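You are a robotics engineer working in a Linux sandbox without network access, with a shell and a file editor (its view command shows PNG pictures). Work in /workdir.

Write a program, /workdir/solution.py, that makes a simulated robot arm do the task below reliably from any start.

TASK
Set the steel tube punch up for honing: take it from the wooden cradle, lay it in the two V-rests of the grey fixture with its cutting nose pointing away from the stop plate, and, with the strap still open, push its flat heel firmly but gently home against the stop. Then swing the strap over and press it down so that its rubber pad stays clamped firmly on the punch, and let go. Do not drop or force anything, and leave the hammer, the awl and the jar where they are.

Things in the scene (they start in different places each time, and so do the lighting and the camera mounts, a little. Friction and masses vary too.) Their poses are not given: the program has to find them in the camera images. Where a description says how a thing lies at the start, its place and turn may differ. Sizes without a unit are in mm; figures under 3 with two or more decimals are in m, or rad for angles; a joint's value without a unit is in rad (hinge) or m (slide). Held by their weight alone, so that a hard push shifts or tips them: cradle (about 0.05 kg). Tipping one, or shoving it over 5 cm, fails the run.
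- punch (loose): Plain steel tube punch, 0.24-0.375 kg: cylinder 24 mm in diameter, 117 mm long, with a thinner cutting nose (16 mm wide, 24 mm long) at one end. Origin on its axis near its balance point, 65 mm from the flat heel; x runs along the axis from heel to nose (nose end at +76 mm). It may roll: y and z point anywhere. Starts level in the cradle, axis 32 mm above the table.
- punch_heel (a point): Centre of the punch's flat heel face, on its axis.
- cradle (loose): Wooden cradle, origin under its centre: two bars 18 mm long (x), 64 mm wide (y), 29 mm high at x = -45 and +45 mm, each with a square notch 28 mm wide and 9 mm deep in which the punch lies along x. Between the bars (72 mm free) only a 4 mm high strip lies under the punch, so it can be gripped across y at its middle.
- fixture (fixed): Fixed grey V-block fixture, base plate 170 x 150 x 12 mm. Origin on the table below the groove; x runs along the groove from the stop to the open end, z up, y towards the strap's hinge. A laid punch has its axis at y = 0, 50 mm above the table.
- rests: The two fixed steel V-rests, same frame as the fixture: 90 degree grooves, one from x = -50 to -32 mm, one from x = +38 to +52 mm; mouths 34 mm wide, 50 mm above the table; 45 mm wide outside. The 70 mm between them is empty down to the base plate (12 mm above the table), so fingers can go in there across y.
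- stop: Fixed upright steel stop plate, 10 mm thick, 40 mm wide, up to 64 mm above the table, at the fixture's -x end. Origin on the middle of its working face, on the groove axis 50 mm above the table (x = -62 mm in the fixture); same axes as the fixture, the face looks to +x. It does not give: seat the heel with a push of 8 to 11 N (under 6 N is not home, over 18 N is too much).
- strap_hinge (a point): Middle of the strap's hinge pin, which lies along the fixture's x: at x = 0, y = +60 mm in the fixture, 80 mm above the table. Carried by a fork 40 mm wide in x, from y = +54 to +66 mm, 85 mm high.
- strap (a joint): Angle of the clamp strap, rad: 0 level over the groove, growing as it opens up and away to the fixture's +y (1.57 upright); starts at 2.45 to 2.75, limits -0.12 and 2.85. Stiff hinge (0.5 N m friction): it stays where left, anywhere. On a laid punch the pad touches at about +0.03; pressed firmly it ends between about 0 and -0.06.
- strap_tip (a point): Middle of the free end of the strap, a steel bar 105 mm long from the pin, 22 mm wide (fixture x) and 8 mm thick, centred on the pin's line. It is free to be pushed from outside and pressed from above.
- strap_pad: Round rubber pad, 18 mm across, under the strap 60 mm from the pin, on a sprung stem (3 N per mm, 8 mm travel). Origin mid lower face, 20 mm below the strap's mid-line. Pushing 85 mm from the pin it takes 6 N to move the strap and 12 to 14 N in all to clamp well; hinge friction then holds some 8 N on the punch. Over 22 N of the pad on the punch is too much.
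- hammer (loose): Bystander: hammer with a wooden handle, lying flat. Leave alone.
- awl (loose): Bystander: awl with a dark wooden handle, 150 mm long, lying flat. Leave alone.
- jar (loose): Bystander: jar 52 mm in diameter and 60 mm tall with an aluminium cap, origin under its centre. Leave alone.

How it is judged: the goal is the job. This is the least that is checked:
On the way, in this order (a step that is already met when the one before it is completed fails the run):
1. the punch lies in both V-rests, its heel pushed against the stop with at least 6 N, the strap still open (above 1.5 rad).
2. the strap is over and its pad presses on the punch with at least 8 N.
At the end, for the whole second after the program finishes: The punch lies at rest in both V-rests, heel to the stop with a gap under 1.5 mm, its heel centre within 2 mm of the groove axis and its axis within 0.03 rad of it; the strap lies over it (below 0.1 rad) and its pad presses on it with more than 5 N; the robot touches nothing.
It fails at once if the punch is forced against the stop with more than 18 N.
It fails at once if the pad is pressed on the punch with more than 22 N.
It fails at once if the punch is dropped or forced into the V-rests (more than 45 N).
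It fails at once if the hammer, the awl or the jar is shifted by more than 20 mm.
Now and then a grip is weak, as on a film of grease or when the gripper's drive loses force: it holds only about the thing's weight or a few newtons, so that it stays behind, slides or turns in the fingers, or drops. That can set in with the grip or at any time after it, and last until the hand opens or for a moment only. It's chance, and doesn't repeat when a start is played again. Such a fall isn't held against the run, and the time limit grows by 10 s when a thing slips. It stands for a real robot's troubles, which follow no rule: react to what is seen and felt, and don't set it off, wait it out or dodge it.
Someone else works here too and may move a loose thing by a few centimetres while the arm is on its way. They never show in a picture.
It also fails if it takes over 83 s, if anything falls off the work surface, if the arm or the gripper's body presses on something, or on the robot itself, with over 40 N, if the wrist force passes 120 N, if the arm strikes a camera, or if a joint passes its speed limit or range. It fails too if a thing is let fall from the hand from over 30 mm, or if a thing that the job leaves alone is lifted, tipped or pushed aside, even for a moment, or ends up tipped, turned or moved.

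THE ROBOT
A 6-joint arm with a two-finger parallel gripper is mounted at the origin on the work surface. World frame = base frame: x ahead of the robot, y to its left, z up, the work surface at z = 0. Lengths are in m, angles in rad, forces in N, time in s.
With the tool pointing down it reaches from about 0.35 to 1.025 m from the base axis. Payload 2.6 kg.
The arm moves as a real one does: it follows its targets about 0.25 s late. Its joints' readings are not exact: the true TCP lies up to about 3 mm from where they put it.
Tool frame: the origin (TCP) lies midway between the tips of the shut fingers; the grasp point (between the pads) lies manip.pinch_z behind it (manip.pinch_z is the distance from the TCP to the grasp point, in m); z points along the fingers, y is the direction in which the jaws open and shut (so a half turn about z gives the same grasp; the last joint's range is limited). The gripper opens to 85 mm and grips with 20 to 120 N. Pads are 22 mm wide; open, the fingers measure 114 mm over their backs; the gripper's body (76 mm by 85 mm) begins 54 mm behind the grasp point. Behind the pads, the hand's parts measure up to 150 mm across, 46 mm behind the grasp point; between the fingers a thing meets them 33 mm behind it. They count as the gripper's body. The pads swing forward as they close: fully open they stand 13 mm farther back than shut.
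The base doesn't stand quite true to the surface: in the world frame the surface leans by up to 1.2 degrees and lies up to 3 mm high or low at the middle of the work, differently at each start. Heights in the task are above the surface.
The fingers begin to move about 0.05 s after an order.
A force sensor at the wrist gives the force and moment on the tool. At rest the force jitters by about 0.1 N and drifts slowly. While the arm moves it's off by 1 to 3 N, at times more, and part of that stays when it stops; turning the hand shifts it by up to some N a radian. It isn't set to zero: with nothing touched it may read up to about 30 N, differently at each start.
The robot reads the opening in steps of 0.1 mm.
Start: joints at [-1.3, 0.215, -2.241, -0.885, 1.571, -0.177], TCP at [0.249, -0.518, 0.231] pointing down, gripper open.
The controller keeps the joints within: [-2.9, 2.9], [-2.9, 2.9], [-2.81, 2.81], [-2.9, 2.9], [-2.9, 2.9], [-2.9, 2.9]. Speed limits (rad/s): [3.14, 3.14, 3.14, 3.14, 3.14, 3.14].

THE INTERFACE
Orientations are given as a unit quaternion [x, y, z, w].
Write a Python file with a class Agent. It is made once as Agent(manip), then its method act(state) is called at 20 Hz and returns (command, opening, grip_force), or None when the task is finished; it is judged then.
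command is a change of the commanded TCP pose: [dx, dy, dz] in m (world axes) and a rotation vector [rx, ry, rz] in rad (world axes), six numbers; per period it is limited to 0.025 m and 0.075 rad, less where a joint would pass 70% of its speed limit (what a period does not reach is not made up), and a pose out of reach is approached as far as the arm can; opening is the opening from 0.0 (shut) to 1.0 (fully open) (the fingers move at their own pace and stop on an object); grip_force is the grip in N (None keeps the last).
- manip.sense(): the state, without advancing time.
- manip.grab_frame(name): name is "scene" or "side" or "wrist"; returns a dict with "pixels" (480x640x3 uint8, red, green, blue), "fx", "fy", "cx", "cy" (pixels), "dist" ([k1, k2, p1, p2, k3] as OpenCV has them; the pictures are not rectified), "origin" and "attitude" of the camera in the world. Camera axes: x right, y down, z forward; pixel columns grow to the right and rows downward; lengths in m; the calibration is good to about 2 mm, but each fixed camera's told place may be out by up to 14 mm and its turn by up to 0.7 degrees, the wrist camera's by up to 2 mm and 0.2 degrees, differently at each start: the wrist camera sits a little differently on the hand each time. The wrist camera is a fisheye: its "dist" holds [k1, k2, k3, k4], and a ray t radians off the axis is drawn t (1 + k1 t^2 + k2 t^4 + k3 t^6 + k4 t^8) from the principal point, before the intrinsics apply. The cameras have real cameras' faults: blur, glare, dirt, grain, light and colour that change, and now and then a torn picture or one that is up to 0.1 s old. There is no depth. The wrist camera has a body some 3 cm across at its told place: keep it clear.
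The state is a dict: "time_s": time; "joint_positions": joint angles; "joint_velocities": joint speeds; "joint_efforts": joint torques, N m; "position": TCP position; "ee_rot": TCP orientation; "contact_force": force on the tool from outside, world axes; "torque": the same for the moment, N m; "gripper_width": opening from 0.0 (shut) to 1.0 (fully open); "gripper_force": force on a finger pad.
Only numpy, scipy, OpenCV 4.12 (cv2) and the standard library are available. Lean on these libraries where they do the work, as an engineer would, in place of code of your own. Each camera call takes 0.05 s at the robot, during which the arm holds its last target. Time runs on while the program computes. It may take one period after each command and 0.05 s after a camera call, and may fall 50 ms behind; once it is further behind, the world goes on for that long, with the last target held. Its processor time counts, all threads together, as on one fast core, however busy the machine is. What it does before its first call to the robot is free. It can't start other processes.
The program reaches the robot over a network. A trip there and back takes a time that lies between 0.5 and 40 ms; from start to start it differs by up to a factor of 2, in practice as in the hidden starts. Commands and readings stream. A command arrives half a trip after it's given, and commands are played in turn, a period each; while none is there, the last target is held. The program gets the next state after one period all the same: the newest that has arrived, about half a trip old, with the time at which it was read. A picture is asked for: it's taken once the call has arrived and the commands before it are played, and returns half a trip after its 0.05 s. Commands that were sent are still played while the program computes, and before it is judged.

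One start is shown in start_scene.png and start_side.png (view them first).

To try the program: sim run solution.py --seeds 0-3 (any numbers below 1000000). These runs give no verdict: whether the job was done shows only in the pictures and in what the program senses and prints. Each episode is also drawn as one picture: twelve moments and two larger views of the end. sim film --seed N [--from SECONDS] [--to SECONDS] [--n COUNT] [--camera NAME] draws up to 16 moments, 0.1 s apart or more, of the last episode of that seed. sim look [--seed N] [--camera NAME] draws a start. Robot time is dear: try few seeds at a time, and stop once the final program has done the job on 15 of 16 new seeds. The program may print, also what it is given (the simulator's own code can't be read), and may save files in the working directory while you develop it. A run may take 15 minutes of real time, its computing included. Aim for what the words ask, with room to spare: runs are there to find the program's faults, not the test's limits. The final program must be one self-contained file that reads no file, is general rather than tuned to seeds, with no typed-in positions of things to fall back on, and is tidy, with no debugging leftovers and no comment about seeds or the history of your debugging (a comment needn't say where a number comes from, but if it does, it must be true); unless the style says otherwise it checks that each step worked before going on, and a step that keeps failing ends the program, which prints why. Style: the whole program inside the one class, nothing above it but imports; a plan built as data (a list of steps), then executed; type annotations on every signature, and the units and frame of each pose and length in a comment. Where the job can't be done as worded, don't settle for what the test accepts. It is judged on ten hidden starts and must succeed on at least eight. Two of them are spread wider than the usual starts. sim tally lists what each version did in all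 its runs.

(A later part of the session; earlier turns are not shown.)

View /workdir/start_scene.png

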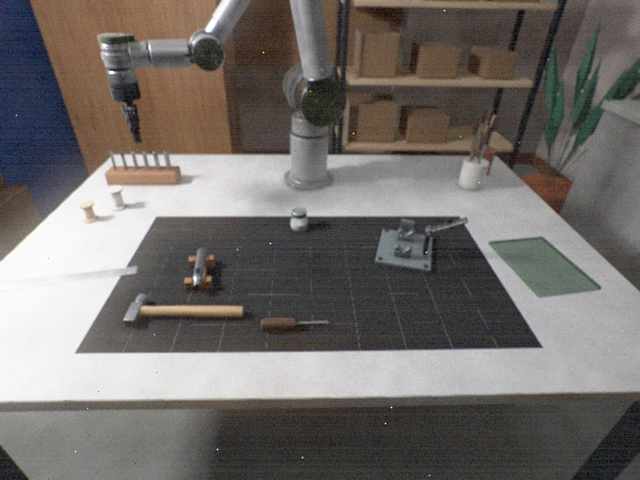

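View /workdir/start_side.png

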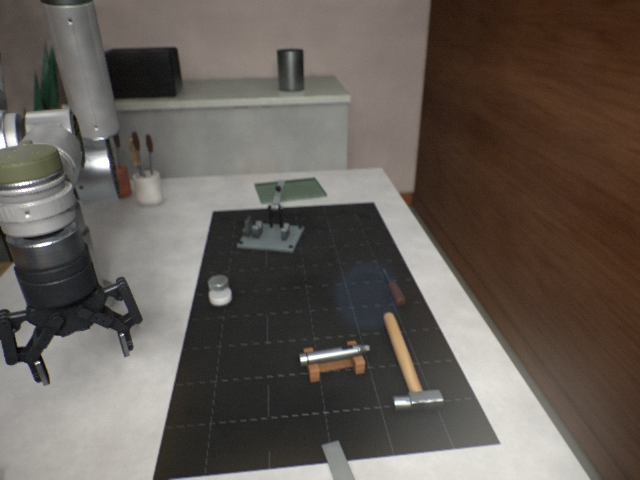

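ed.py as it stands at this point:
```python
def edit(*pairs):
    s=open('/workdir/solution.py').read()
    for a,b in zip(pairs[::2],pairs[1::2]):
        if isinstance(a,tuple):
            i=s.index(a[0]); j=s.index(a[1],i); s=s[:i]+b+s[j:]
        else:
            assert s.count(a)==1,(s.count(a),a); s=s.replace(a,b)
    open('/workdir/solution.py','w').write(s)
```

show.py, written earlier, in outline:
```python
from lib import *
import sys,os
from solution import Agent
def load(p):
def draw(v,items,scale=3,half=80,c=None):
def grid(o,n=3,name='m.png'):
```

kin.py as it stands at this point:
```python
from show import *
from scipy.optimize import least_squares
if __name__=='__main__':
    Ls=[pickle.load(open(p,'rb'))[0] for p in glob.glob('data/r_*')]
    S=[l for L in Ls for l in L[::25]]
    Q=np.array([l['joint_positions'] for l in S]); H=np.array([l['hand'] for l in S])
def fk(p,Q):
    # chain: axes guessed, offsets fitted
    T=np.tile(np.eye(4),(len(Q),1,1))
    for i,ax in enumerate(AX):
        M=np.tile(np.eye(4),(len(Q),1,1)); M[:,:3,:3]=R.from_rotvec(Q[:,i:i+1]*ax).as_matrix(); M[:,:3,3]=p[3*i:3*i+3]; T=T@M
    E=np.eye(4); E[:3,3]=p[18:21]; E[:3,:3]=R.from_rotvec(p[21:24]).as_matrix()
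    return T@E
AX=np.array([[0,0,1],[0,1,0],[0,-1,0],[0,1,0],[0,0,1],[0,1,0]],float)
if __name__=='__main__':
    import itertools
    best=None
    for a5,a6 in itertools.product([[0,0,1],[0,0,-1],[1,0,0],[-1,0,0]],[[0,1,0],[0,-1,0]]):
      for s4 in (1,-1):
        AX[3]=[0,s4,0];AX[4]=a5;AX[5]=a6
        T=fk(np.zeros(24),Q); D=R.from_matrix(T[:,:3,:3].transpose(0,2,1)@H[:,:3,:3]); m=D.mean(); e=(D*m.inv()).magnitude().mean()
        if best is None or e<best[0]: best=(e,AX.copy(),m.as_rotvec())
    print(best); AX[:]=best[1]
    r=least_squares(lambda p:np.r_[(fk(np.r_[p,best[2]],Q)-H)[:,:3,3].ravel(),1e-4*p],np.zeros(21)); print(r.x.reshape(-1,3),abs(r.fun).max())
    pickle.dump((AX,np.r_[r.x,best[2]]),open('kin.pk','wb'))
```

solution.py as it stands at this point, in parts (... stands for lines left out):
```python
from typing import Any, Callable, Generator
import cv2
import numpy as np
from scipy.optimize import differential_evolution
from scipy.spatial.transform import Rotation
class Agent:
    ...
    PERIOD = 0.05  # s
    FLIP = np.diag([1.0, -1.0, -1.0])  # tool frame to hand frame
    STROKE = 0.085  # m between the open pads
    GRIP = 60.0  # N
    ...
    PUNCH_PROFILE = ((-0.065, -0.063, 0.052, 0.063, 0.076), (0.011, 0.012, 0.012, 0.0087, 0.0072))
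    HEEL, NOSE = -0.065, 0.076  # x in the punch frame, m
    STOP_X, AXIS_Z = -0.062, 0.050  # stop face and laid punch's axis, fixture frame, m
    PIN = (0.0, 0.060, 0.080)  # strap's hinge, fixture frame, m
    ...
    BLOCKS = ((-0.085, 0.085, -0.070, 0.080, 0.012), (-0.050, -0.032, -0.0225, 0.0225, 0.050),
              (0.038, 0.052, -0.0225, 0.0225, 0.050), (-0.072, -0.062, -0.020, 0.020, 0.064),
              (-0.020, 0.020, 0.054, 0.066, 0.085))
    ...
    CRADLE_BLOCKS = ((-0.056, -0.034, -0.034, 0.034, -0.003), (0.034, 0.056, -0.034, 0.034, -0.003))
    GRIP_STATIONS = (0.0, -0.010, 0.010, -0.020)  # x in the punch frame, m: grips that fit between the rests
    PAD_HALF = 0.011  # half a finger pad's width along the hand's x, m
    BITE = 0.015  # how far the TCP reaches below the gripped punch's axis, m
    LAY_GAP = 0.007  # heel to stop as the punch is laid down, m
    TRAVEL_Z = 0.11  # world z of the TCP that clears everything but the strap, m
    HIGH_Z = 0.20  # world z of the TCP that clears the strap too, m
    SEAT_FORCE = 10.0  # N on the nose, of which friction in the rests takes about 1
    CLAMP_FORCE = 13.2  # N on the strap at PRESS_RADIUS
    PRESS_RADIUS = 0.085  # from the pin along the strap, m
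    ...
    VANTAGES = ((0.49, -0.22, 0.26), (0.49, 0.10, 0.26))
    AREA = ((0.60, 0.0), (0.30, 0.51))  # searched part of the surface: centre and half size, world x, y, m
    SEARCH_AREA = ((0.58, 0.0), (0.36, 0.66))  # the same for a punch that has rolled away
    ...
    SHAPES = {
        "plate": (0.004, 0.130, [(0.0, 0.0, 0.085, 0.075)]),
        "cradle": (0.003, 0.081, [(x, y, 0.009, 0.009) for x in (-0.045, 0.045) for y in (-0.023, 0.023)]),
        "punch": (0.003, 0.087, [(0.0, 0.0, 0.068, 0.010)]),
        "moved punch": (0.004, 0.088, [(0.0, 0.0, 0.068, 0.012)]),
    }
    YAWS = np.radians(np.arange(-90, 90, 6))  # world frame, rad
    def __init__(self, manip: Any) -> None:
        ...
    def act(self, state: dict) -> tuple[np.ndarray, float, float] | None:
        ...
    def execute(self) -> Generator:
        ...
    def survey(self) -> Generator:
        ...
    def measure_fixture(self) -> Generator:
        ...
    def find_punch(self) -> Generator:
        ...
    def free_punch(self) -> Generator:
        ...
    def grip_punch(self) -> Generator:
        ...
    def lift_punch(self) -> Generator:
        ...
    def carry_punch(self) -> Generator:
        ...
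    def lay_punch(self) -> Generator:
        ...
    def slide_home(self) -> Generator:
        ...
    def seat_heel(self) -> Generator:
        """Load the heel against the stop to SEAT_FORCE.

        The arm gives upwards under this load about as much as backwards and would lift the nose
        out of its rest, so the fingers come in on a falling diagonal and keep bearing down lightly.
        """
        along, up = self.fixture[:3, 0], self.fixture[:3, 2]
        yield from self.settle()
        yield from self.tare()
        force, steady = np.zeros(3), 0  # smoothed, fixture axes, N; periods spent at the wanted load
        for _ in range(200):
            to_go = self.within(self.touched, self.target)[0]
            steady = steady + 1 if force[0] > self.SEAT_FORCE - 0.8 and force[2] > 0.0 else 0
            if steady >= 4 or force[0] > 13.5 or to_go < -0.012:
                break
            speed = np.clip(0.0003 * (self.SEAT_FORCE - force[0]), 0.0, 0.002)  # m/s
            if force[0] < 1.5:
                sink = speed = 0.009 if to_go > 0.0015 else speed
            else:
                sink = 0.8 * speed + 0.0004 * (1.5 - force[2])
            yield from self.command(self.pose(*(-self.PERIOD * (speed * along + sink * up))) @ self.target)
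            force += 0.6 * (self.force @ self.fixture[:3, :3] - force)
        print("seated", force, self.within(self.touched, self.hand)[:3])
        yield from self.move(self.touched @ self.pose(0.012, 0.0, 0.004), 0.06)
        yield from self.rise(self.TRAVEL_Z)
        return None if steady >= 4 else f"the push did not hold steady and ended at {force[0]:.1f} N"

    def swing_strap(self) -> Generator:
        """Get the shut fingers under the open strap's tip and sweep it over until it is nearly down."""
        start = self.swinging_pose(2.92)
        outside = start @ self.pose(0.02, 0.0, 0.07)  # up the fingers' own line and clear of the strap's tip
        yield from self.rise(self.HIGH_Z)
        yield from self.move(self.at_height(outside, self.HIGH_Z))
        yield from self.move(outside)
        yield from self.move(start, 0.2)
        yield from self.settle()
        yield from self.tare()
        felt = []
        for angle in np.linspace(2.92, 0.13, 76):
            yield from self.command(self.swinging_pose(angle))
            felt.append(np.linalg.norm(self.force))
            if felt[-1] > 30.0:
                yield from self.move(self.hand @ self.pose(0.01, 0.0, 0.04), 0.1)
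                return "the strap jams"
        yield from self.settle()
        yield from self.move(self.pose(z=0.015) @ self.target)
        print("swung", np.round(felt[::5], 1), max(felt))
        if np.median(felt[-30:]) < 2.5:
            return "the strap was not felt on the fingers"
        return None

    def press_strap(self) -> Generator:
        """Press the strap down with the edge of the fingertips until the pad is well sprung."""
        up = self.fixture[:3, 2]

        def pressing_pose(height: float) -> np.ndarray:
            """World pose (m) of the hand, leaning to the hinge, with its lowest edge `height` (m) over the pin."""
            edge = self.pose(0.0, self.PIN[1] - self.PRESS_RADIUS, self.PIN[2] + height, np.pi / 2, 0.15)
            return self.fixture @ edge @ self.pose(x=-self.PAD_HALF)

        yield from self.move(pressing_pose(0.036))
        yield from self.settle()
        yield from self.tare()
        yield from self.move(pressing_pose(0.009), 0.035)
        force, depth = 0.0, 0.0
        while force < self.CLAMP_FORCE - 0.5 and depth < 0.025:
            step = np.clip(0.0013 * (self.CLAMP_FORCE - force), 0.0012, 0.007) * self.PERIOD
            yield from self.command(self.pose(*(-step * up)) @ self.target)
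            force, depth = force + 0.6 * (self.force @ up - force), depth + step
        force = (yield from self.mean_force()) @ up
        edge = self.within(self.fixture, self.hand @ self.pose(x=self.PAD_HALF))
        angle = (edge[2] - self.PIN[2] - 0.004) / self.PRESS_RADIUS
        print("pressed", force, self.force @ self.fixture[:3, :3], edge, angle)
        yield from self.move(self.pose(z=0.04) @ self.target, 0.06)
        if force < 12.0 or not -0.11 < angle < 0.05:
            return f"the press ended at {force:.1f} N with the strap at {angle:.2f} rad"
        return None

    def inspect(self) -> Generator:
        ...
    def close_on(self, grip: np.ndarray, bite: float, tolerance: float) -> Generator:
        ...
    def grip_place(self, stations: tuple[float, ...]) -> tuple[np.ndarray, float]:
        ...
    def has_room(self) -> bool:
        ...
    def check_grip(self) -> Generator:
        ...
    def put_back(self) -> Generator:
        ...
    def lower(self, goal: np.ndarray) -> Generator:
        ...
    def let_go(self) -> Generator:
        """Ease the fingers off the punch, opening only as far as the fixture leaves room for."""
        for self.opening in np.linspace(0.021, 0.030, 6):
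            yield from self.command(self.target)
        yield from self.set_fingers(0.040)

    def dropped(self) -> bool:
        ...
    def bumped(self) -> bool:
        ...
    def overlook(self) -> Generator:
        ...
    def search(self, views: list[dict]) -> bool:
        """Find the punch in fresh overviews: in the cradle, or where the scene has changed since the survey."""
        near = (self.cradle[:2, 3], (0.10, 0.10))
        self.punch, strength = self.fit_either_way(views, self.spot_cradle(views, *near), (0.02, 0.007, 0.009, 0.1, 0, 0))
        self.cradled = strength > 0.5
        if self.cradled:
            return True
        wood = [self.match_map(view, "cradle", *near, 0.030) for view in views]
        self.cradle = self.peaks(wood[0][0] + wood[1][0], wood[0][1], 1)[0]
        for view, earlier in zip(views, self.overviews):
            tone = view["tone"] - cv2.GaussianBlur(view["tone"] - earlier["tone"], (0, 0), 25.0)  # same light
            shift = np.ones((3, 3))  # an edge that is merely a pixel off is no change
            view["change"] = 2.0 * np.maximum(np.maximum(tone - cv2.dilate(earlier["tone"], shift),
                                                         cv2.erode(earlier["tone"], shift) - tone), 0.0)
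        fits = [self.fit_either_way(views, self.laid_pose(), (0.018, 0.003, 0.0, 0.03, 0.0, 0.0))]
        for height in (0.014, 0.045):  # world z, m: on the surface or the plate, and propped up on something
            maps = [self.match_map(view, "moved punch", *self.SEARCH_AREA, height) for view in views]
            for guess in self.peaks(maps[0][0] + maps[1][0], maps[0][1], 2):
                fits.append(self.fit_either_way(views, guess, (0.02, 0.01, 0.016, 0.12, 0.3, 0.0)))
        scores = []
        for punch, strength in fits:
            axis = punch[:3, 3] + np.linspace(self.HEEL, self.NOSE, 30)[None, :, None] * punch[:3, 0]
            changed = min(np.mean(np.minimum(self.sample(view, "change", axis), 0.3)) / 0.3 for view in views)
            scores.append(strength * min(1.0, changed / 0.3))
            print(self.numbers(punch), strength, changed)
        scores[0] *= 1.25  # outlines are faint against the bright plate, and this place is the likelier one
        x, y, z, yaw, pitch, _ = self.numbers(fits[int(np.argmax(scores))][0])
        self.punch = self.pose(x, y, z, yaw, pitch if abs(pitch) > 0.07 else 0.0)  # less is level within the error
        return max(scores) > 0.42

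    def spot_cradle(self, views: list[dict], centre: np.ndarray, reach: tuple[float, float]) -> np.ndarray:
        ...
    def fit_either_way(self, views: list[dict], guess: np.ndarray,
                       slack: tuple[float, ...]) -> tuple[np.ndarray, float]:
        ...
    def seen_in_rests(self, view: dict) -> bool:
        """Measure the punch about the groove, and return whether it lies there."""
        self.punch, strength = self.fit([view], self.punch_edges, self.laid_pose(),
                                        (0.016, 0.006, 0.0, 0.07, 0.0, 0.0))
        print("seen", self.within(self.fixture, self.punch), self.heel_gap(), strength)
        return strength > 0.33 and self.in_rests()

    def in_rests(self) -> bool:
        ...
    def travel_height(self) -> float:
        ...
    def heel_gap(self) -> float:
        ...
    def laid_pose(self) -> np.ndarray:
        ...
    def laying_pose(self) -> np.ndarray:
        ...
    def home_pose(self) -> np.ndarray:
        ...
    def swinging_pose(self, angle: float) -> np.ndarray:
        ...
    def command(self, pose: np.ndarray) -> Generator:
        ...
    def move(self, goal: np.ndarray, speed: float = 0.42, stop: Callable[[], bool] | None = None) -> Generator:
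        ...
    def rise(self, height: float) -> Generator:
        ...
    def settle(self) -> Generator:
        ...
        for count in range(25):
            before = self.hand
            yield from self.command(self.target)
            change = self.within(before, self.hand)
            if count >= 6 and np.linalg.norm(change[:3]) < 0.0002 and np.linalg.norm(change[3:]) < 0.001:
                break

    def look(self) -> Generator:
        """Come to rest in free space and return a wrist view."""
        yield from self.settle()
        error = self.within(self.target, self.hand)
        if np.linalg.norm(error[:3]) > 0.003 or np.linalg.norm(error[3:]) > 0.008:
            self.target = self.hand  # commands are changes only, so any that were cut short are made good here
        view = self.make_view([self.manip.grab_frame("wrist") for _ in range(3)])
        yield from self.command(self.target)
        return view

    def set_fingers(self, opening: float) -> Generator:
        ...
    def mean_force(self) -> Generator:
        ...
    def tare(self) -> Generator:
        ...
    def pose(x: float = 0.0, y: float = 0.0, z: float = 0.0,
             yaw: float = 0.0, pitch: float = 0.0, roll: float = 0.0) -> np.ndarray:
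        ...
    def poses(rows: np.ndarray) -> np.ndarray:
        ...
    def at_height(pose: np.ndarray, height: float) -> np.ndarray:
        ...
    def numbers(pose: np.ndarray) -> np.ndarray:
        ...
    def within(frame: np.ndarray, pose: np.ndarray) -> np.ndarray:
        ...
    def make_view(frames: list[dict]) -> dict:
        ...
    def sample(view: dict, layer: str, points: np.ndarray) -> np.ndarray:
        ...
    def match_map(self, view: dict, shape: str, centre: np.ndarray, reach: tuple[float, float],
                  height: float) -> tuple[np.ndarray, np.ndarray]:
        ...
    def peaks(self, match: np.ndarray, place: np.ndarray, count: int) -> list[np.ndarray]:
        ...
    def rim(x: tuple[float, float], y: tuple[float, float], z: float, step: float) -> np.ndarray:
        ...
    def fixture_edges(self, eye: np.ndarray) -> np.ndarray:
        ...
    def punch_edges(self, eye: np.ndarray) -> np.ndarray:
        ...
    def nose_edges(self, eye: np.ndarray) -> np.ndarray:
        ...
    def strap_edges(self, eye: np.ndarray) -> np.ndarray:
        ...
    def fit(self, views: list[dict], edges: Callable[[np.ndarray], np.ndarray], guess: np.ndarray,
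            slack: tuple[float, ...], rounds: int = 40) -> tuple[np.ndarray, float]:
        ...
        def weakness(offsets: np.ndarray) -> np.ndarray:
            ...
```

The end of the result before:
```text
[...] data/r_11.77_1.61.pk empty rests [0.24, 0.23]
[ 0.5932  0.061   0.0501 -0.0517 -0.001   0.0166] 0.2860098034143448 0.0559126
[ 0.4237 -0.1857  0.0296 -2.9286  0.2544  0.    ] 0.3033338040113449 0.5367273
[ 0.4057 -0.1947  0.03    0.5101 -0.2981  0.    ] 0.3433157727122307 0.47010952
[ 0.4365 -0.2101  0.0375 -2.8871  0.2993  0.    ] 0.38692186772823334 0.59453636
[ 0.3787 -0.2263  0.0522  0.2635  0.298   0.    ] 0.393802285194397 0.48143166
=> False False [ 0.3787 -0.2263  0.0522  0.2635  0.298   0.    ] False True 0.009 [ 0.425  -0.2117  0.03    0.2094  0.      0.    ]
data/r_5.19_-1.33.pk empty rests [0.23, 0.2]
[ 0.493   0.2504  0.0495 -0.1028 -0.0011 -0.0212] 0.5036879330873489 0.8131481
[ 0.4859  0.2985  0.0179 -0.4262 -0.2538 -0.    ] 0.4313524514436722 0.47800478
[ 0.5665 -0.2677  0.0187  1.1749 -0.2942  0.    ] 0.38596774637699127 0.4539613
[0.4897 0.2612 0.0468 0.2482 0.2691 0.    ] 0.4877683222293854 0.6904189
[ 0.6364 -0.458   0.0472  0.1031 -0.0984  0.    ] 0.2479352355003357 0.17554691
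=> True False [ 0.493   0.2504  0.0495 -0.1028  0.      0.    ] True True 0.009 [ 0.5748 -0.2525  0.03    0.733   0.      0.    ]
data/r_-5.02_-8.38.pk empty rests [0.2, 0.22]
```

```bash
cd /workdir; python3 - <<'E'
from ed import edit
import re
s=open('solution.py').read()
s=re.sub(r'\n +print\((\"(held|laid|slid|seated|swung|pressed|seen)\"|self\.numbers).*','',s); open('solution.py','w').write(s)
edit('min(1.0, changed / 0.3)','min(1.0, changed / 0.7)','strength > 0.33 and','strength > 0.35 and',
'''        for self.opening in np.linspace(0.021, 0.030, 6):
''','''        for opening in np.linspace(0.021, 0.030, 6):  # m
            self.opening = opening
''',
('    def look(self)','        view = self.make_view'),'''    def catch_up(self) -> Generator:
        """Come to rest in free space. Commands are changes only, so any that were cut short are made good here."""
        yield from self.settle()
        error = self.within(self.target, self.hand)
        if np.linalg.norm(error[:3]) > 0.003 or np.linalg.norm(error[3:]) > 0.008:
            self.target = self.hand

    def look(self) -> Generator:
        """Come to rest in free space and return a wrist view."""
        yield from self.catch_up()
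''',
'''        yield from self.move(outside)
''','''        yield from self.move(outside)
        yield from self.catch_up()
''',
'''        return None if steady >= 4 else f"the push did not hold steady and ended at {force[0]:.1f} N"
''','''        if steady < 4:
            return f"the push did not hold steady and ended at {force[0]:.1f} N"
        print(f"Heel seated with {force[0]:.1f} N on the nose.")
        return None
''',
'''with the strap at {angle:.2f} rad"
''','''with the strap at {angle:.2f} rad"
        print(f"Strap pressed with {force:.1f} N to {angle:.3f} rad.")
''')
E
cat > t3.py <<'E'
from show import *
import kin,itertools
AX,P=pickle.load(open('kin.pk','rb')); kin.AX[:]=AX
def ik(T):
    b=np.arctan2(T[1,3],T[0,3])-.18; q=np.array([b,.45,-2,-.9,1.57,b-A.numbers(T)[3]])
    def e(q):
        M=kin.fk(P,q[None])[0]; return np.r_[M[:3,3]-T[:3,3],R.from_matrix(M[:3,:3]@T[:3,:3].T).as_rotvec()]
    r=kin.least_squares(e,q); return r.x,abs(r.fun).max()
for x,y,yaw in itertools.product((.43,.72),(0.0,.32),(-.6,.6)):
    A.fixture=F=A.pose(x,y,0,yaw); s=A.swinging_pose(2.92); o=s@A.pose(.02,0,.07)
    out=[]
    for n,T in dict(m1=F@A.pose(-.08,-.01,.17),lay=F@A.pose(.01,0,.035),hi=A.at_height(o,.2),o=o,s=s,mid=A.swinging_pose(1.5),end=A.swinging_pose(.1),ins=F@A.pose(-.005,-.1,.125,np.pi/2)).items():
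        q,e=ik(T)
        if e>1e-4 or abs(q).max()>2.8 or q[2]>-.4: out.append((n,q.round(2),round(e,3)))
    print(x,y,yaw,out)
E
python3 t3.py; awk 'length>120{print FILENAME": "FNR}' solution.py; cat solution.py
```

```text
0.43 0.0 -0.6 [('m1', array([-0.18,  0.03, -2.85, -1.3 ,  1.57,  0.42]), np.float64(0.0)), ('ins', array([-0.48,  0.4 , -2.86, -1.68,  1.57, -1.46]), np.float64(0.0))]
0.43 0.0 0.6 [('m1', array([-0.42,  0.06, -2.81, -1.3 ,  1.57, -1.02]), np.float64(0.0)), ('hi', array([ 0.57,  0.08, -2.84, -1.36,  1.05, -1.6 ]), np.float64(0.0)), ('o', array([ 0.57,  0.68, -2.91, -2.03,  1.05, -1.6 ]), np.float64(0.0)), ('s', array([ 0.42,  2.96, -3.4 , -4.88,  1.06, -1.77]), np.float64(0.0)), ('mid', array([-0.01,  0.34, -2.85, -1.74,  1.4 , -2.19]), np.float64(0.0))]
0.43 0.32 -0.6 []
0.43 0.32 0.6 []
0.72 0.0 -0.6 []
0.72 0.0 0.6 []
0.72 0.32 -0.6 [('hi', array([ 0.48,  1.36, -0.  ,  0.65,  1.33, -0.44]), np.float64(0.054)), ('o', array([ 0.48,  1.44, -0.  ,  0.58,  1.33, -0.44]), np.float64(0.046)), ('s', array([ 0.46,  1.49, -0.  ,  0.54,  1.33, -0.45]), np.float64(0.007))]
0.72 0.32 0.6 []
solution.py: 186
solution.py: 479
solution.py: 532
from typing import Any, Callable, Generator

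import cv2
import numpy as np
from scipy.optimize import differential_evolution
from scipy.spatial.transform import Rotation


class Agent:
    """Lays the tube punch in the V-rests, seats its heel on the stop and clamps it with the strap.

    Lengths are in m, angles in rad, forces in N, times in s. A pose is a 4x4 matrix.
    The hand frame is the tool frame turned half a turn about x: origin at the TCP, z up the
    fingers, y along the jaws' travel, the wrist camera on its +x side.
    """

    PERIOD = 0.05  # s
    FLIP = np.diag([1.0, -1.0, -1.0])  # tool frame to hand frame
    STROKE = 0.085  # m between the open pads
    GRIP = 60.0  # N

    # Punch frame, m: stations along x from heel to nose, and the radius at each.
    PUNCH_PROFILE = ((-0.065, -0.063, 0.052, 0.063, 0.076), (0.011, 0.012, 0.012, 0.0087, 0.0072))
    HEEL, NOSE = -0.065, 0.076  # x in the punch frame, m
    STOP_X, AXIS_Z = -0.062, 0.050  # stop face and laid punch's axis, fixture frame, m
    PIN = (0.0, 0.060, 0.080)  # strap's hinge, fixture frame, m
    # Plate, rests, stop and fork as blocks: x from, x to, y from, y to, top; fixture frame, m.
    BLOCKS = ((-0.085, 0.085, -0.070, 0.080, 0.012), (-0.050, -0.032, -0.0225, 0.0225, 0.050),
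              (0.038, 0.052, -0.0225, 0.0225, 0.050), (-0.072, -0.062, -0.020, 0.020, 0.064),
              (-0.020, 0.020, 0.054, 0.066, 0.085))
    # The cradle's bars likewise, in the frame of a punch lying in it, m.
    CRADLE_BLOCKS = ((-0.056, -0.034, -0.034, 0.034, -0.003), (0.034, 0.056, -0.034, 0.034, -0.003))
    GRIP_STATIONS = (0.0, -0.010, 0.010, -0.020)  # x in the punch frame, m: grips that fit between the rests
    PAD_HALF = 0.011  # half a finger pad's width along the hand's x, m
    BITE = 0.015  # how far the TCP reaches below the gripped punch's axis, m
    LAY_GAP = 0.007  # heel to stop as the punch is laid down, m
    TRAVEL_Z = 0.11  # world z of the TCP that clears everything but the strap, m
    HIGH_Z = 0.20  # world z of the TCP that clears the strap too, m
    SEAT_FORCE = 10.0  # N on the nose, of which friction in the rests takes about 1
    CLAMP_FORCE = 13.2  # N on the strap at PRESS_RADIUS
    PRESS_RADIUS = 0.085  # from the pin along the strap, m

    # Hand positions (world frame, m) from which the camera covers the right and left of the work area.
    VANTAGES = ((0.49, -0.22, 0.26), (0.49, 0.10, 0.26))
    AREA = ((0.60, 0.0), (0.30, 0.51))  # searched part of the surface: centre and half size, world x, y, m
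    SEARCH_AREA = ((0.58, 0.0), (0.36, 0.66))  # the same for a punch that has rolled away

    # Top views to search for: cell, template half size, boxes (centre x, y, half size x, y), thing's frame, m.
    SHAPES = {
        "plate": (0.004, 0.130, [(0.0, 0.0, 0.085, 0.075)]),
        "cradle": (0.003, 0.081, [(x, y, 0.009, 0.009) for x in (-0.045, 0.045) for y in (-0.023, 0.023)]),
        "punch": (0.003, 0.087, [(0.0, 0.0, 0.068, 0.010)]),
        "moved punch": (0.004, 0.088, [(0.0, 0.0, 0.068, 0.012)]),
    }
    YAWS = np.radians(np.arange(-90, 90, 6))  # world frame, rad

    def __init__(self, manip: Any) -> None:
        cv2.setNumThreads(1)
        self.manip = manip
        self.state: dict = {}
        self.hand = np.eye(4)  # measured hand pose, world frame, m
        self.target = np.eye(4)  # commanded hand pose, world frame, m
        self.opening = self.STROKE  # commanded gap between the pads, m
        self.bias = np.zeros(3)  # force reading with nothing touched, world axes, N
        self.force = np.zeros(3)  # force on the hand less the bias, world axes, N
        self.overviews: list[dict] = []
        self.fixture = np.eye(4)  # world frame, m
        self.punch = np.eye(4)  # world frame, m
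        self.cradle = np.eye(4)  # the punch's place in the cradle, world frame, m
        self.held = np.eye(4)  # gripped punch, hand frame, m
        self.touched = np.eye(4)  # hand as the heel met the stop, world frame, m
        self.cradled = True  # whether the punch is thought to lie in its cradle
        self.lost = False  # whether it has to be searched for
        # A step returns None if it worked, else the reason, and the plan resumes at its "retry".
        # It is passed over while its "unless" holds.
        self.plan: list[dict] = [
            {"name": "survey", "do": self.survey, "retry": "survey", "tries": 1},
            {"name": "measure fixture", "do": self.measure_fixture, "retry": "survey", "tries": 3},
            {"name": "find punch", "do": self.find_punch, "retry": "find punch", "tries": 5},
            {"name": "free punch", "do": self.free_punch, "retry": "find punch", "tries": 3, "unless": self.has_room},
            {"name": "grip punch", "do": self.grip_punch, "retry": "find punch", "tries": 5, "unless": self.in_rests},
            {"name": "lift punch", "do": self.lift_punch, "retry": "find punch", "tries": 4, "unless": self.in_rests},
            {"name": "carry punch", "do": self.carry_punch, "retry": "find punch", "tries": 3, "unless": self.in_rests},
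            {"name": "lay punch", "do": self.lay_punch, "retry": "find punch", "tries": 3, "unless": self.in_rests},
            {"name": "slide home", "do": self.slide_home, "retry": "find punch", "tries": 3},
            {"name": "seat heel", "do": self.seat_heel, "retry": "slide home", "tries": 3},
            {"name": "swing strap", "do": self.swing_strap, "retry": "swing strap", "tries": 2},
            {"name": "press strap", "do": self.press_strap, "retry": "press strap", "tries": 3},
            {"name": "inspect", "do": self.inspect, "retry": "inspect", "tries": 2},
        ]
        self.commands = self.execute()

    def act(self, state: dict) -> tuple[np.ndarray, float, float] | None:
        self.state = state
        self.hand = np.eye(4)
        self.hand[:3, :3] = Rotation.from_quat(state["ee_rot"]).as_matrix() @ self.FLIP
        self.hand[:3, 3] = state["position"]
        self.force = np.asarray(state["contact_force"]) - self.bias
        return next(self.commands, None)

    def execute(self) -> Generator:
        """Run the plan; a step that has used up its tries ends the program."""
        self.target = self.hand
        names = [step["name"] for step in self.plan]
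        failures = dict.fromkeys(names, 0)
        index = 0
        while index < len(self.plan):
            step = self.plan[index]
            reason = None if "unless" in step and step["unless"]() else (yield from step["do"]())
            if reason is None:
                index += 1
                continue
            failures[step["name"]] += 1
            print(f"{self.state['time_s']:.1f} s, {step['name']}: {reason}")
            if failures[step["name"]] >= step["tries"]:
                print(f"Giving up: '{step['name']}' failed {step['tries']} times.")
                return
            index = names.index(step["retry"])
        print(f"Done after {self.state['time_s']:.1f} s: the punch is seated and clamped.")

    # ------------------------------------------------------------------ steps

    def survey(self) -> Generator:
        """Find the fixture and the loaded cradle roughly, from two high views."""
        self.overviews = yield from self.overlook()
        plates = [self.match_map(view, "plate", *self.AREA, 0.012) for view in self.overviews]
        plate = self.peaks(plates[0][0] + plates[1][0], plates[0][1], 1)[0]
        nearer = self.overviews[1:] if plate[1, 3] > -0.05 else self.overviews[:1]
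        fixtures, scores = [], []
        for yaw in np.arange(4) * np.pi / 2:
            guess = plate @ self.pose(yaw=yaw) @ self.pose(0.0, -0.005, -0.012)
            fixture, strength = self.fit(nearer, self.fixture_edges, guess, (0.008, 0.008, 0.008, 0.08, 0.0, 0.0), 20)
            open_strap = fixture @ self.pose(*self.PIN, roll=-2.6)
            fixtures.append(fixture)
            scores.append(strength + self.fit(nearer, self.strap_edges, open_strap, (0.003, 0, 0, 0, 0, 0.3), 10)[1])
        self.fixture = fixtures[int(np.argmax(scores))]
        self.punch = self.cradle = self.spot_cradle(self.overviews, *self.AREA)
        return None

    def measure_fixture(self) -> Generator:
        """Measure the fixture from close by, with the hand turned as it will be for laying."""
        views = []
        for x, y, z in ((-0.08, -0.01, 0.17), (-0.03, -0.045, 0.13)):  # fixture frame, m
            yield from self.move(self.fixture @ self.pose(x, y, z))
            views.append((yield from self.look()))
        self.fixture, strength = self.fit(views, self.fixture_edges, self.fixture,
                                          (0.006, 0.006, 0.008, 0.04, 0.022, 0.022), 70)
        if strength < 0.42:
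            return f"the fixture does not match its model (edge strength {strength:.2f})"
        return None

    def find_punch(self) -> Generator:
        """Hover over the punch and measure it, searching for it first if it is lost."""
        yield from self.rise(self.travel_height())
        if self.lost and not self.search((yield from self.overlook())):
            return "the punch is nowhere to be seen"
        self.opening = 0.055 if self.cradled else 0.042
        for _ in range(3):
            before = self.punch
            x, y, _, yaw = self.numbers(before)[:4]
            outwards = (yaw + np.pi / 2) % np.pi - np.pi / 2  # whichever way the nose is thought to point
            yield from self.move(self.pose(x, y, self.travel_height(), outwards) @ self.pose(-0.04, -0.01))
            view = yield from self.look()
            if self.cradled:
                guess, slack = self.spot_cradle([view], before[:2, 3], (0.08, 0.08)), (0.02, 0.007, 0.009, 0.1, 0, 0)
            else:
                guess, slack = before, (0.02, 0.012, 0.003, 0.1, 0, 0)
            self.punch, strength = self.fit_either_way([view], guess, slack)
            self.lost = strength < (0.47 if self.cradled else 0.40)
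            if self.lost:
                return f"no punch where it was expected (edge strength {strength:.2f})"
            if self.cradled:
                self.cradle = self.punch
            if np.linalg.norm(self.within(before, self.punch)[:2]) < 0.04:
                return None
        return "the punch keeps moving"

    def free_punch(self) -> Generator:
        """Pinch a punch that has rolled against something wherever the fingers can reach, and draw it clear."""
        grip, bite = self.grip_place((0.0, -0.012, 0.012, -0.024, 0.024, -0.036, 0.036, -0.050))
        if bite < -0.007:
            return "the fingers have no way to the punch"
        trouble = yield from self.close_on(grip, bite, 0.005)
        if trouble is not None:
            return trouble
        obstacle = min((self.within(self.punch, thing)[:2] for thing in (self.fixture, self.cradle)), key=np.linalg.norm)
        away = self.pose(*(-0.034 * np.sign(obstacle[1]) * self.punch[:3, 1]))
        yield from self.move(self.pose(z=0.002) @ away @ self.target, 0.06)
        yield from self.settle()
        yield from self.let_go()
        self.punch = away @ self.punch
        return None

    def grip_punch(self) -> Generator:
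        """Grip the punch across its body, at the balance point if there is room."""
        return (yield from self.close_on(*self.grip_place(self.GRIP_STATIONS), 0.004))

    def lift_punch(self) -> Generator:
        """Lift the punch a little, and feel and see that it came along."""
        yield from self.move(self.pose(z=0.016) @ self.target, 0.04)
        trouble = yield from self.check_grip()
        if trouble is None and self.force[2] > -1.2:
            trouble = "the hand does not feel the punch's weight"
        if trouble is None and self.state["gripper_force"] < 0.3 * self.GRIP:
            trouble = "the grip has lost its force"
        if trouble is not None:
            yield from self.put_back()
        return trouble

    def carry_punch(self) -> Generator:
        """Bring the punch above the rests, watching the grip all the way."""
        height = self.travel_height() - 0.025
        above = self.pose(z=0.036) @ self.laying_pose()
        route = [self.at_height(self.target, height), self.at_height(above, max(height, above[2, 3])), above]
        for goal in route if height > self.TRAVEL_Z else route[::2]:
            if not (yield from self.move(goal, 0.25, self.dropped)):
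                break
        trouble = yield from self.check_grip()
        if trouble is not None:
            self.lost = self.dropped() and np.linalg.norm(self.within(self.punch, self.hand)[:2]) > 0.04
            yield from self.put_back()
        return trouble

    def lay_punch(self) -> Generator:
        """Lower the punch until the rests carry it, let go, and see that it lies in them."""
        yield from self.move(self.pose(z=0.016) @ self.laying_pose(), 0.08)
        yield from self.settle()
        yield from self.tare()
        yield from self.lower(self.laying_pose())
        yield from self.let_go()
        yield from self.move(self.pose(z=0.06) @ self.target, 0.2)
        self.cradled = False
        self.lost = not self.seen_in_rests((yield from self.look()))
        return "the punch is not seen lying in the rests" if self.lost else None

    def slide_home(self) -> Generator:
        """Push the nose with the side of the shut fingers until the heel just meets the stop."""
        self.opening = 0.0
        along = self.fixture[:3, 0]
        start = self.home_pose() @ self.pose(max(self.heel_gap(), 0.0) + 0.008)
        yield from self.move(self.pose(z=0.05) @ start)
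        if not (yield from self.move(start, 0.1, self.bumped)):
            yield from self.command(self.pose(z=0.01) @ self.hand)
            return "the fingers met something in front of the nose"
        yield from self.settle()
        yield from self.tare()
        push = 0.0  # smoothed, N
        while push < 2.6:
            to_go = self.within(self.home_pose(), self.target)[0]
            if to_go < -0.010:
< truncated lines 262-562 >
...:
        """World pose (m) of the shut hand when its side is on the nose of the seated punch."""
        return self.fixture @ self.pose(self.STOP_X - self.HEEL + self.NOSE + self.PAD_HALF, 0.0, self.AXIS_Z - 0.010)

    def swinging_pose(self, angle: float) -> np.ndarray:
        """World pose (m) of the shut hand as it pushes the strap at `angle` (rad) from outside.

        The side of the pads leads the strap's tip until the two are parallel; from there on
        the pads' lower corner bears on the strap's outer face.
        """
        tilt = np.interp(angle, (0.0, 2.9), (-0.12, 0.52))
        strap = self.pose(*self.PIN, roll=-angle)  # fixture frame, m; the bar runs along its -y
        hand = self.pose(yaw=np.pi / 2, pitch=tilt)
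        overlap = 0.017  # of fingers and strap, m
        if angle - tilt > np.pi / 2:
            corner = (strap @ [0.0, -0.105, 0.004, 1.0])[:3] - overlap * hand[:3, 2]
        else:
            corner = (strap @ [0.0, overlap - 0.105, 0.004, 1.0])[:3]
        hand[:3, 3] = corner + self.PAD_HALF * hand[:3, 0]
        return self.fixture @ hand

    # ------------------------------------------------------------------ motion

    def command(self, pose: np.ndarray) -> Generator:
        """Spend one period sending the hand to `pose` (world frame, m)."""
        turn = Rotation.from_matrix(pose[:3, :3] @ self.target[:3, :3].T).as_rotvec()
        change = np.r_[pose[:3, 3] - self.target[:3, 3], turn]
        self.target = pose
        yield change, self.opening / self.STROKE, self.GRIP

    def move(self, goal: np.ndarray, speed: float = 0.42, stop: Callable[[], bool] | None = None) -> Generator:
        """Ease the hand along a line to `goal` (world pose, m) at up to `speed` (m/s); False if `stop` cut it short."""
        start, end = self.numbers(self.target), self.numbers(goal)
        for row in (start, end):  # turn the way that keeps the last joint within its range
            bearing = np.arctan2(row[1], row[0]) - 0.18
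            row[3] = bearing + (row[3] - bearing + np.pi) % (2.0 * np.pi) - np.pi
        span = end - start
        length, turn = np.linalg.norm(span[:3]), np.linalg.norm(span[3:])
        duration = max(1.5 * length / speed, 1.5 * turn / 1.3, np.sqrt(6.0 * length / 1.5), 0.1)
        for part in np.linspace(0.0, 1.0, int(np.ceil(duration / self.PERIOD)) + 1)[1:]:
            yield from self.command(self.pose(*(start + span * part ** 2 * (3.0 - 2.0 * part))))
            if stop is not None and stop():
                return False
        return True

    def rise(self, height: float) -> Generator:
        """Go straight up until the TCP is at least at `height` (world z, m)."""
        if self.target[2, 3] < height:
            yield from self.move(self.at_height(self.target, height))

    def settle(self) -> Generator:
        """Wait for the arm to stand still."""
        for count in range(25):
            before = self.hand
            yield from self.command(self.target)
            change = self.within(before, self.hand)
            if count >= 6 and np.linalg.norm(change[:3]) < 0.0002 and np.linalg.norm(change[3:]) < 0.001:
                break

    def catch_up(self) -> Generator:
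        """Come to rest in free space. Commands are changes only, so any that were cut short are made good here."""
        yield from self.settle()
        error = self.within(self.target, self.hand)
        if np.linalg.norm(error[:3]) > 0.003 or np.linalg.norm(error[3:]) > 0.008:
            self.target = self.hand

    def look(self) -> Generator:
        """Come to rest in free space and return a wrist view."""
        yield from self.catch_up()
        view = self.make_view([self.manip.grab_frame("wrist") for _ in range(3)])
        yield from self.command(self.target)
        return view

    def set_fingers(self, opening: float) -> Generator:
        """Move the pads to `opening` (m apart), or onto what is between them, and wait until they stop."""
        self.opening = opening
        for count in range(30):
            before = self.state["gripper_width"]
            yield from self.command(self.target)
            if count >= 4 and abs(self.state["gripper_width"] - before) < 0.002:
                break

    def mean_force(self) -> Generator:
        """Hold the target and return the mean force on the hand (world axes, N)."""
        readings = []
        for _ in range(5):
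            yield from self.command(self.target)
            readings.append(self.force)
        return np.mean(readings, axis=0)

    def tare(self) -> Generator:
        """Take the present force reading as zero."""
        offset = yield from self.mean_force()
        self.bias, self.force = self.bias + offset, self.force - offset

    # ------------------------------------------------------------------ poses

    @staticmethod
    def pose(x: float = 0.0, y: float = 0.0, z: float = 0.0,
             yaw: float = 0.0, pitch: float = 0.0, roll: float = 0.0) -> np.ndarray:
        """A 4x4 pose from a place (m) and z-y-x angles (rad), in the frame of whatever it is chained to."""
        return Agent.poses(np.array([[x, y, z, yaw, pitch, roll]]))[0]

    @staticmethod
    def poses(rows: np.ndarray) -> np.ndarray:
        """N 4x4 poses from N rows of x, y, z (m), yaw, pitch, roll (rad)."""
        out = np.tile(np.eye(4), (len(rows), 1, 1))
        out[:, :3, :3] = Rotation.from_euler("ZYX", rows[:, 3:]).as_matrix()
        out[:, :3, 3] = rows[:, :3]
        return out

    @staticmethod
    def at_height(pose: np.ndarray, height: float) -> np.ndarray:
        """A world pose (m) moved straight up or down to `height` (world z, m)."""
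        return Agent.pose(z=height - pose[2, 3]) @ pose

    @staticmethod
    def numbers(pose: np.ndarray) -> np.ndarray:
        """x, y, z (m), yaw, pitch, roll (rad) of a pose, in that pose's own parent frame."""
        return np.r_[pose[:3, 3], Rotation.from_matrix(pose[:3, :3]).as_euler("ZYX")]

    @staticmethod
    def within(frame: np.ndarray, pose: np.ndarray) -> np.ndarray:
        """x, y, z (m), yaw, pitch, roll (rad) of a world pose as seen from another world pose."""
        return Agent.numbers(np.linalg.inv(frame) @ pose)

    # ------------------------------------------------------------------ vision

    @staticmethod
    def make_view(frames: list[dict]) -> dict:
        """Merge wrist pictures taken at one place; the median drops grain and a torn picture."""
        view = dict(frames[-1])
        view["colour"] = np.median([f["pixels"] for f in frames], axis=0).astype(np.float32)
        grey = view["colour"] @ np.float32([0.1, 0.4, 0.5])  # mostly blue: steel is bright, wood dark
        view["tone"] = cv2.GaussianBlur(np.log(grey + 25.0), (0, 0), 0.7)
        view["eye"] = np.eye(4)  # camera pose, world frame, m
        view["eye"][:3, :3] = Rotation.from_quat(view["attitude"]).as_matrix()
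        view["eye"][:3, 3] = view["origin"]
        return view

    @staticmethod
    def sample(view: dict, layer: str, points: np.ndarray) -> np.ndarray:
        """Values of one layer of a fisheye view at an A x B x 3 array of points (world frame, m)."""
        rays = ((points - view["eye"][:3, 3]) @ view["eye"][:3, :3]).astype(np.float32)
        off_axis = np.hypot(rays[..., 0], rays[..., 1]) + 1e-9
        angle = np.arctan2(off_axis, rays[..., 2])
        scale = angle * np.polyval(np.float32([*view["dist"][::-1], 1.0]), angle * angle) / off_axis
        columns = np.float32(view["cx"] + view["fx"] * scale * rays[..., 0])
        rows = np.float32(view["cy"] + view["fy"] * scale * rays[..., 1])
        return cv2.remap(view[layer], columns, rows, cv2.INTER_LINEAR, borderMode=cv2.BORDER_REPLICATE)

    def match_map(self, view: dict, shape: str, centre: np.ndarray, reach: tuple[float, float],
                  height: float) -> tuple[np.ndarray, np.ndarray]:
        """Correlate a flat shape with a top view of the level plane at `height` (world z, m).

        Covers `centre` (world x, y, m) +- `reach` (m). Returns the correlation for each of
        YAWS and each cell, and the cells' places (world frame, m).
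        """
        cell, size, boxes = self.SHAPES[shape]
        half = round(size / cell)
        xs, ys = (c + cell * np.arange(-round(r / cell) - half, round(r / cell) + half + 1)
                  for c, r in zip(centre, reach))
        grid = np.stack(np.meshgrid(xs, ys, [height], indexing="ij"), axis=-1)[:, :, 0]
        if shape == "cradle":
            colour = self.sample(view, "colour", grid)
            top = (colour[..., 0] - colour[..., 2]) / (colour.sum(axis=2) + 90.0) * 4.0
        else:
            top = self.sample(view, "change" if shape == "moved punch" else "tone", grid)
        u, v = np.meshgrid(*[cell * np.arange(-half, half + 1)] * 2, indexing="ij")
        maps = []
        for yaw in self.YAWS:
            x, y = np.cos(yaw) * u + np.sin(yaw) * v, np.cos(yaw) * v - np.sin(yaw) * u
            outside = np.min([np.maximum(abs(x - cx) - hx, abs(y - cy) - hy) for cx, cy, hx, hy in boxes], axis=0)
            mask = np.float32(outside < 0.014)
            mask /= mask.sum()
            template = np.clip(0.5 - outside / cell, 0.0, 1.0)
            template -= (template * mask).sum()
            template = np.float32(template * mask / np.sqrt((template ** 2 * mask).sum()))
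            product, mean, square = (cv2.matchTemplate(a, b, cv2.TM_CCORR)
                                     for a, b in ((top, template), (top, mask), (top * top, mask)))
            maps.append(product / np.sqrt(np.maximum(square - mean ** 2, 0.0) + 0.03))
        return np.array(maps), grid[half:-half, half:-half]

    def peaks(self, match: np.ndarray, place: np.ndarray, count: int) -> list[np.ndarray]:
        """World poses (m), up to a half turn, of the best separate maxima of a match map."""
        score, yaw, found = match.max(axis=0), self.YAWS[match.argmax(axis=0)], []
        for _ in range(count):
            best = np.unravel_index(score.argmax(), score.shape)
            found.append(self.pose(*place[best], yaw[best]))
            score[np.linalg.norm(place - place[best], axis=2) < 0.04] = -np.inf
        return found

    @staticmethod
    def rim(x: tuple[float, float], y: tuple[float, float], z: float, step: float) -> np.ndarray:
        """Edge model of a level rectangle: rows of a point (m) and its outward direction, in the thing's frame."""
        rows = []
        for side, out in ((0, -1.0), (1, 1.0)):
            rows += [[x[side], at, z, out, 0, 0] for at in np.arange(y[0] + step / 2, y[1], step)]
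            rows += [[at, y[side], z, 0, out, 0] for at in np.arange(x[0] + step / 2, x[1], step)]
        return np.array(rows)

    def fixture_edges(self, eye: np.ndarray) -> np.ndarray:
        """Edge model (fixture frame, m) of the plate, the rests and the stop; the same for any eye."""
        plate, rear, front, stop = (self.rim(block[:2], block[2:4], block[4], 0.0065) for block in self.BLOCKS[:4])
        rests = np.vstack([rear, front])
        rests[:, 2] -= np.maximum(0.017 - abs(rests[:, 1]), 0.0)  # the grooves
        return np.vstack([plate, rests, stop])

    def punch_edges(self, eye: np.ndarray) -> np.ndarray:
        """Edge model (punch frame, m) of the punch's outline and ring as seen from `eye` (punch frame, m)."""
        along = np.array([1.0, 0.0, 0.0])
        distance = np.hypot(eye[1], eye[2])
        towards = np.array([0.0, eye[1], eye[2]]) / distance
        across = np.cross(along, towards)
        rows = []
        for x in np.r_[np.linspace(-0.062, 0.050, 24), np.linspace(0.055, 0.074, 7)]:
            radius = np.interp(x, *self.PUNCH_PROFILE)
            for side in (-1.0, 1.0):
                out = side * across + towards * radius / distance
                rows.append(np.r_[x * along + radius * out, out])
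        for end, sign in ((0, -1.0), (-1, 1.0)):
            x, radius = self.PUNCH_PROFILE[0][end], self.PUNCH_PROFILE[1][end]
            half = towards * np.sign((x - eye[0]) * sign)  # the half of the end's circle that is on the outline
            for turn in np.linspace(-0.9, 0.9, 9):
                rows.append(np.r_[x * along + radius * (np.cos(turn) * half + np.sin(turn) * across), sign * along])
        for x, sign in ((-0.052, 1.0), (-0.0494, -1.0)):  # the dark ring near the heel
            for turn in np.linspace(-0.8, 0.8, 7):
                rows.append(np.r_[x * along + 0.012 * (np.cos(turn) * towards + np.sin(turn) * across), sign * along])
        return np.array(rows)

    def nose_edges(self, eye: np.ndarray) -> np.ndarray:
        """The part of the punch's edge model (punch frame, m) that the fingers do not hide."""
        model = self.punch_edges(eye)
        return model[model[:, 0] > 0.012]

    def strap_edges(self, eye: np.ndarray) -> np.ndarray:
        """Edge model of the strap (m) in its own frame: the fixture's axes at the pin, turned with the strap."""
        face = 0.004 * np.sign(eye[2])
        return np.vstack([self.rim((-0.011, 0.011), (-0.105, -0.015), face, 0.006)]
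                         + [[[x, -0.105, face, 0, -1, 0] for x in np.linspace(-0.009, 0.009, 12)]])

    def fit(self, views: list[dict], edges: Callable[[np.ndarray], np.ndarray], guess: np.ndarray,
            slack: tuple[float, ...], rounds: int = 40) -> tuple[np.ndarray, float]:
        """Move an edge model about `guess` (world pose, m) until it lies on the edges in the views.

        `slack` bounds the search: x, y, z (m), yaw, pitch, roll (rad) in the thing's frame.
        Returns the world pose (m) and the mean edge strength along the model, 0 to 1.
        """
        probes = []  # per view, points just inside and just outside each edge (thing's frame, m)
        for view in views:
            eye = self.within(guess, view["eye"])[:3]
            model = edges(eye)
            step = model[:, 3:] * np.linalg.norm(model[:, :3] - eye, axis=1, keepdims=True) / view["fx"]
            probes.append(np.vstack([model[:, :3] - step, model[:, :3] + step]))

        def weakness(offsets: np.ndarray) -> np.ndarray:
            trials = guess @ self.poses(offsets.T)
            total = np.zeros(len(trials))
            for seen, points in zip(views, probes):
                world = points @ trials[:, :3, :3].transpose(0, 2, 1) + trials[:, None, :3, 3]
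                inside, outside = np.split(self.sample(seen, "tone", world), 2, axis=1)
                contrast = np.maximum(inside - outside, 0.5 * (outside - inside))
                total += (contrast / (contrast + 0.3)).mean(axis=1)
            return -total / len(views)

        best = differential_evolution(weakness, [(-s, s) for s in slack], maxiter=rounds, popsize=14, tol=1e-4,
                                      recombination=0.9, x0=np.zeros(6), seed=0, polish=False,
                                      vectorized=True, updating="deferred")
        return guess @ self.pose(*best.x), -float(best.fun)
```

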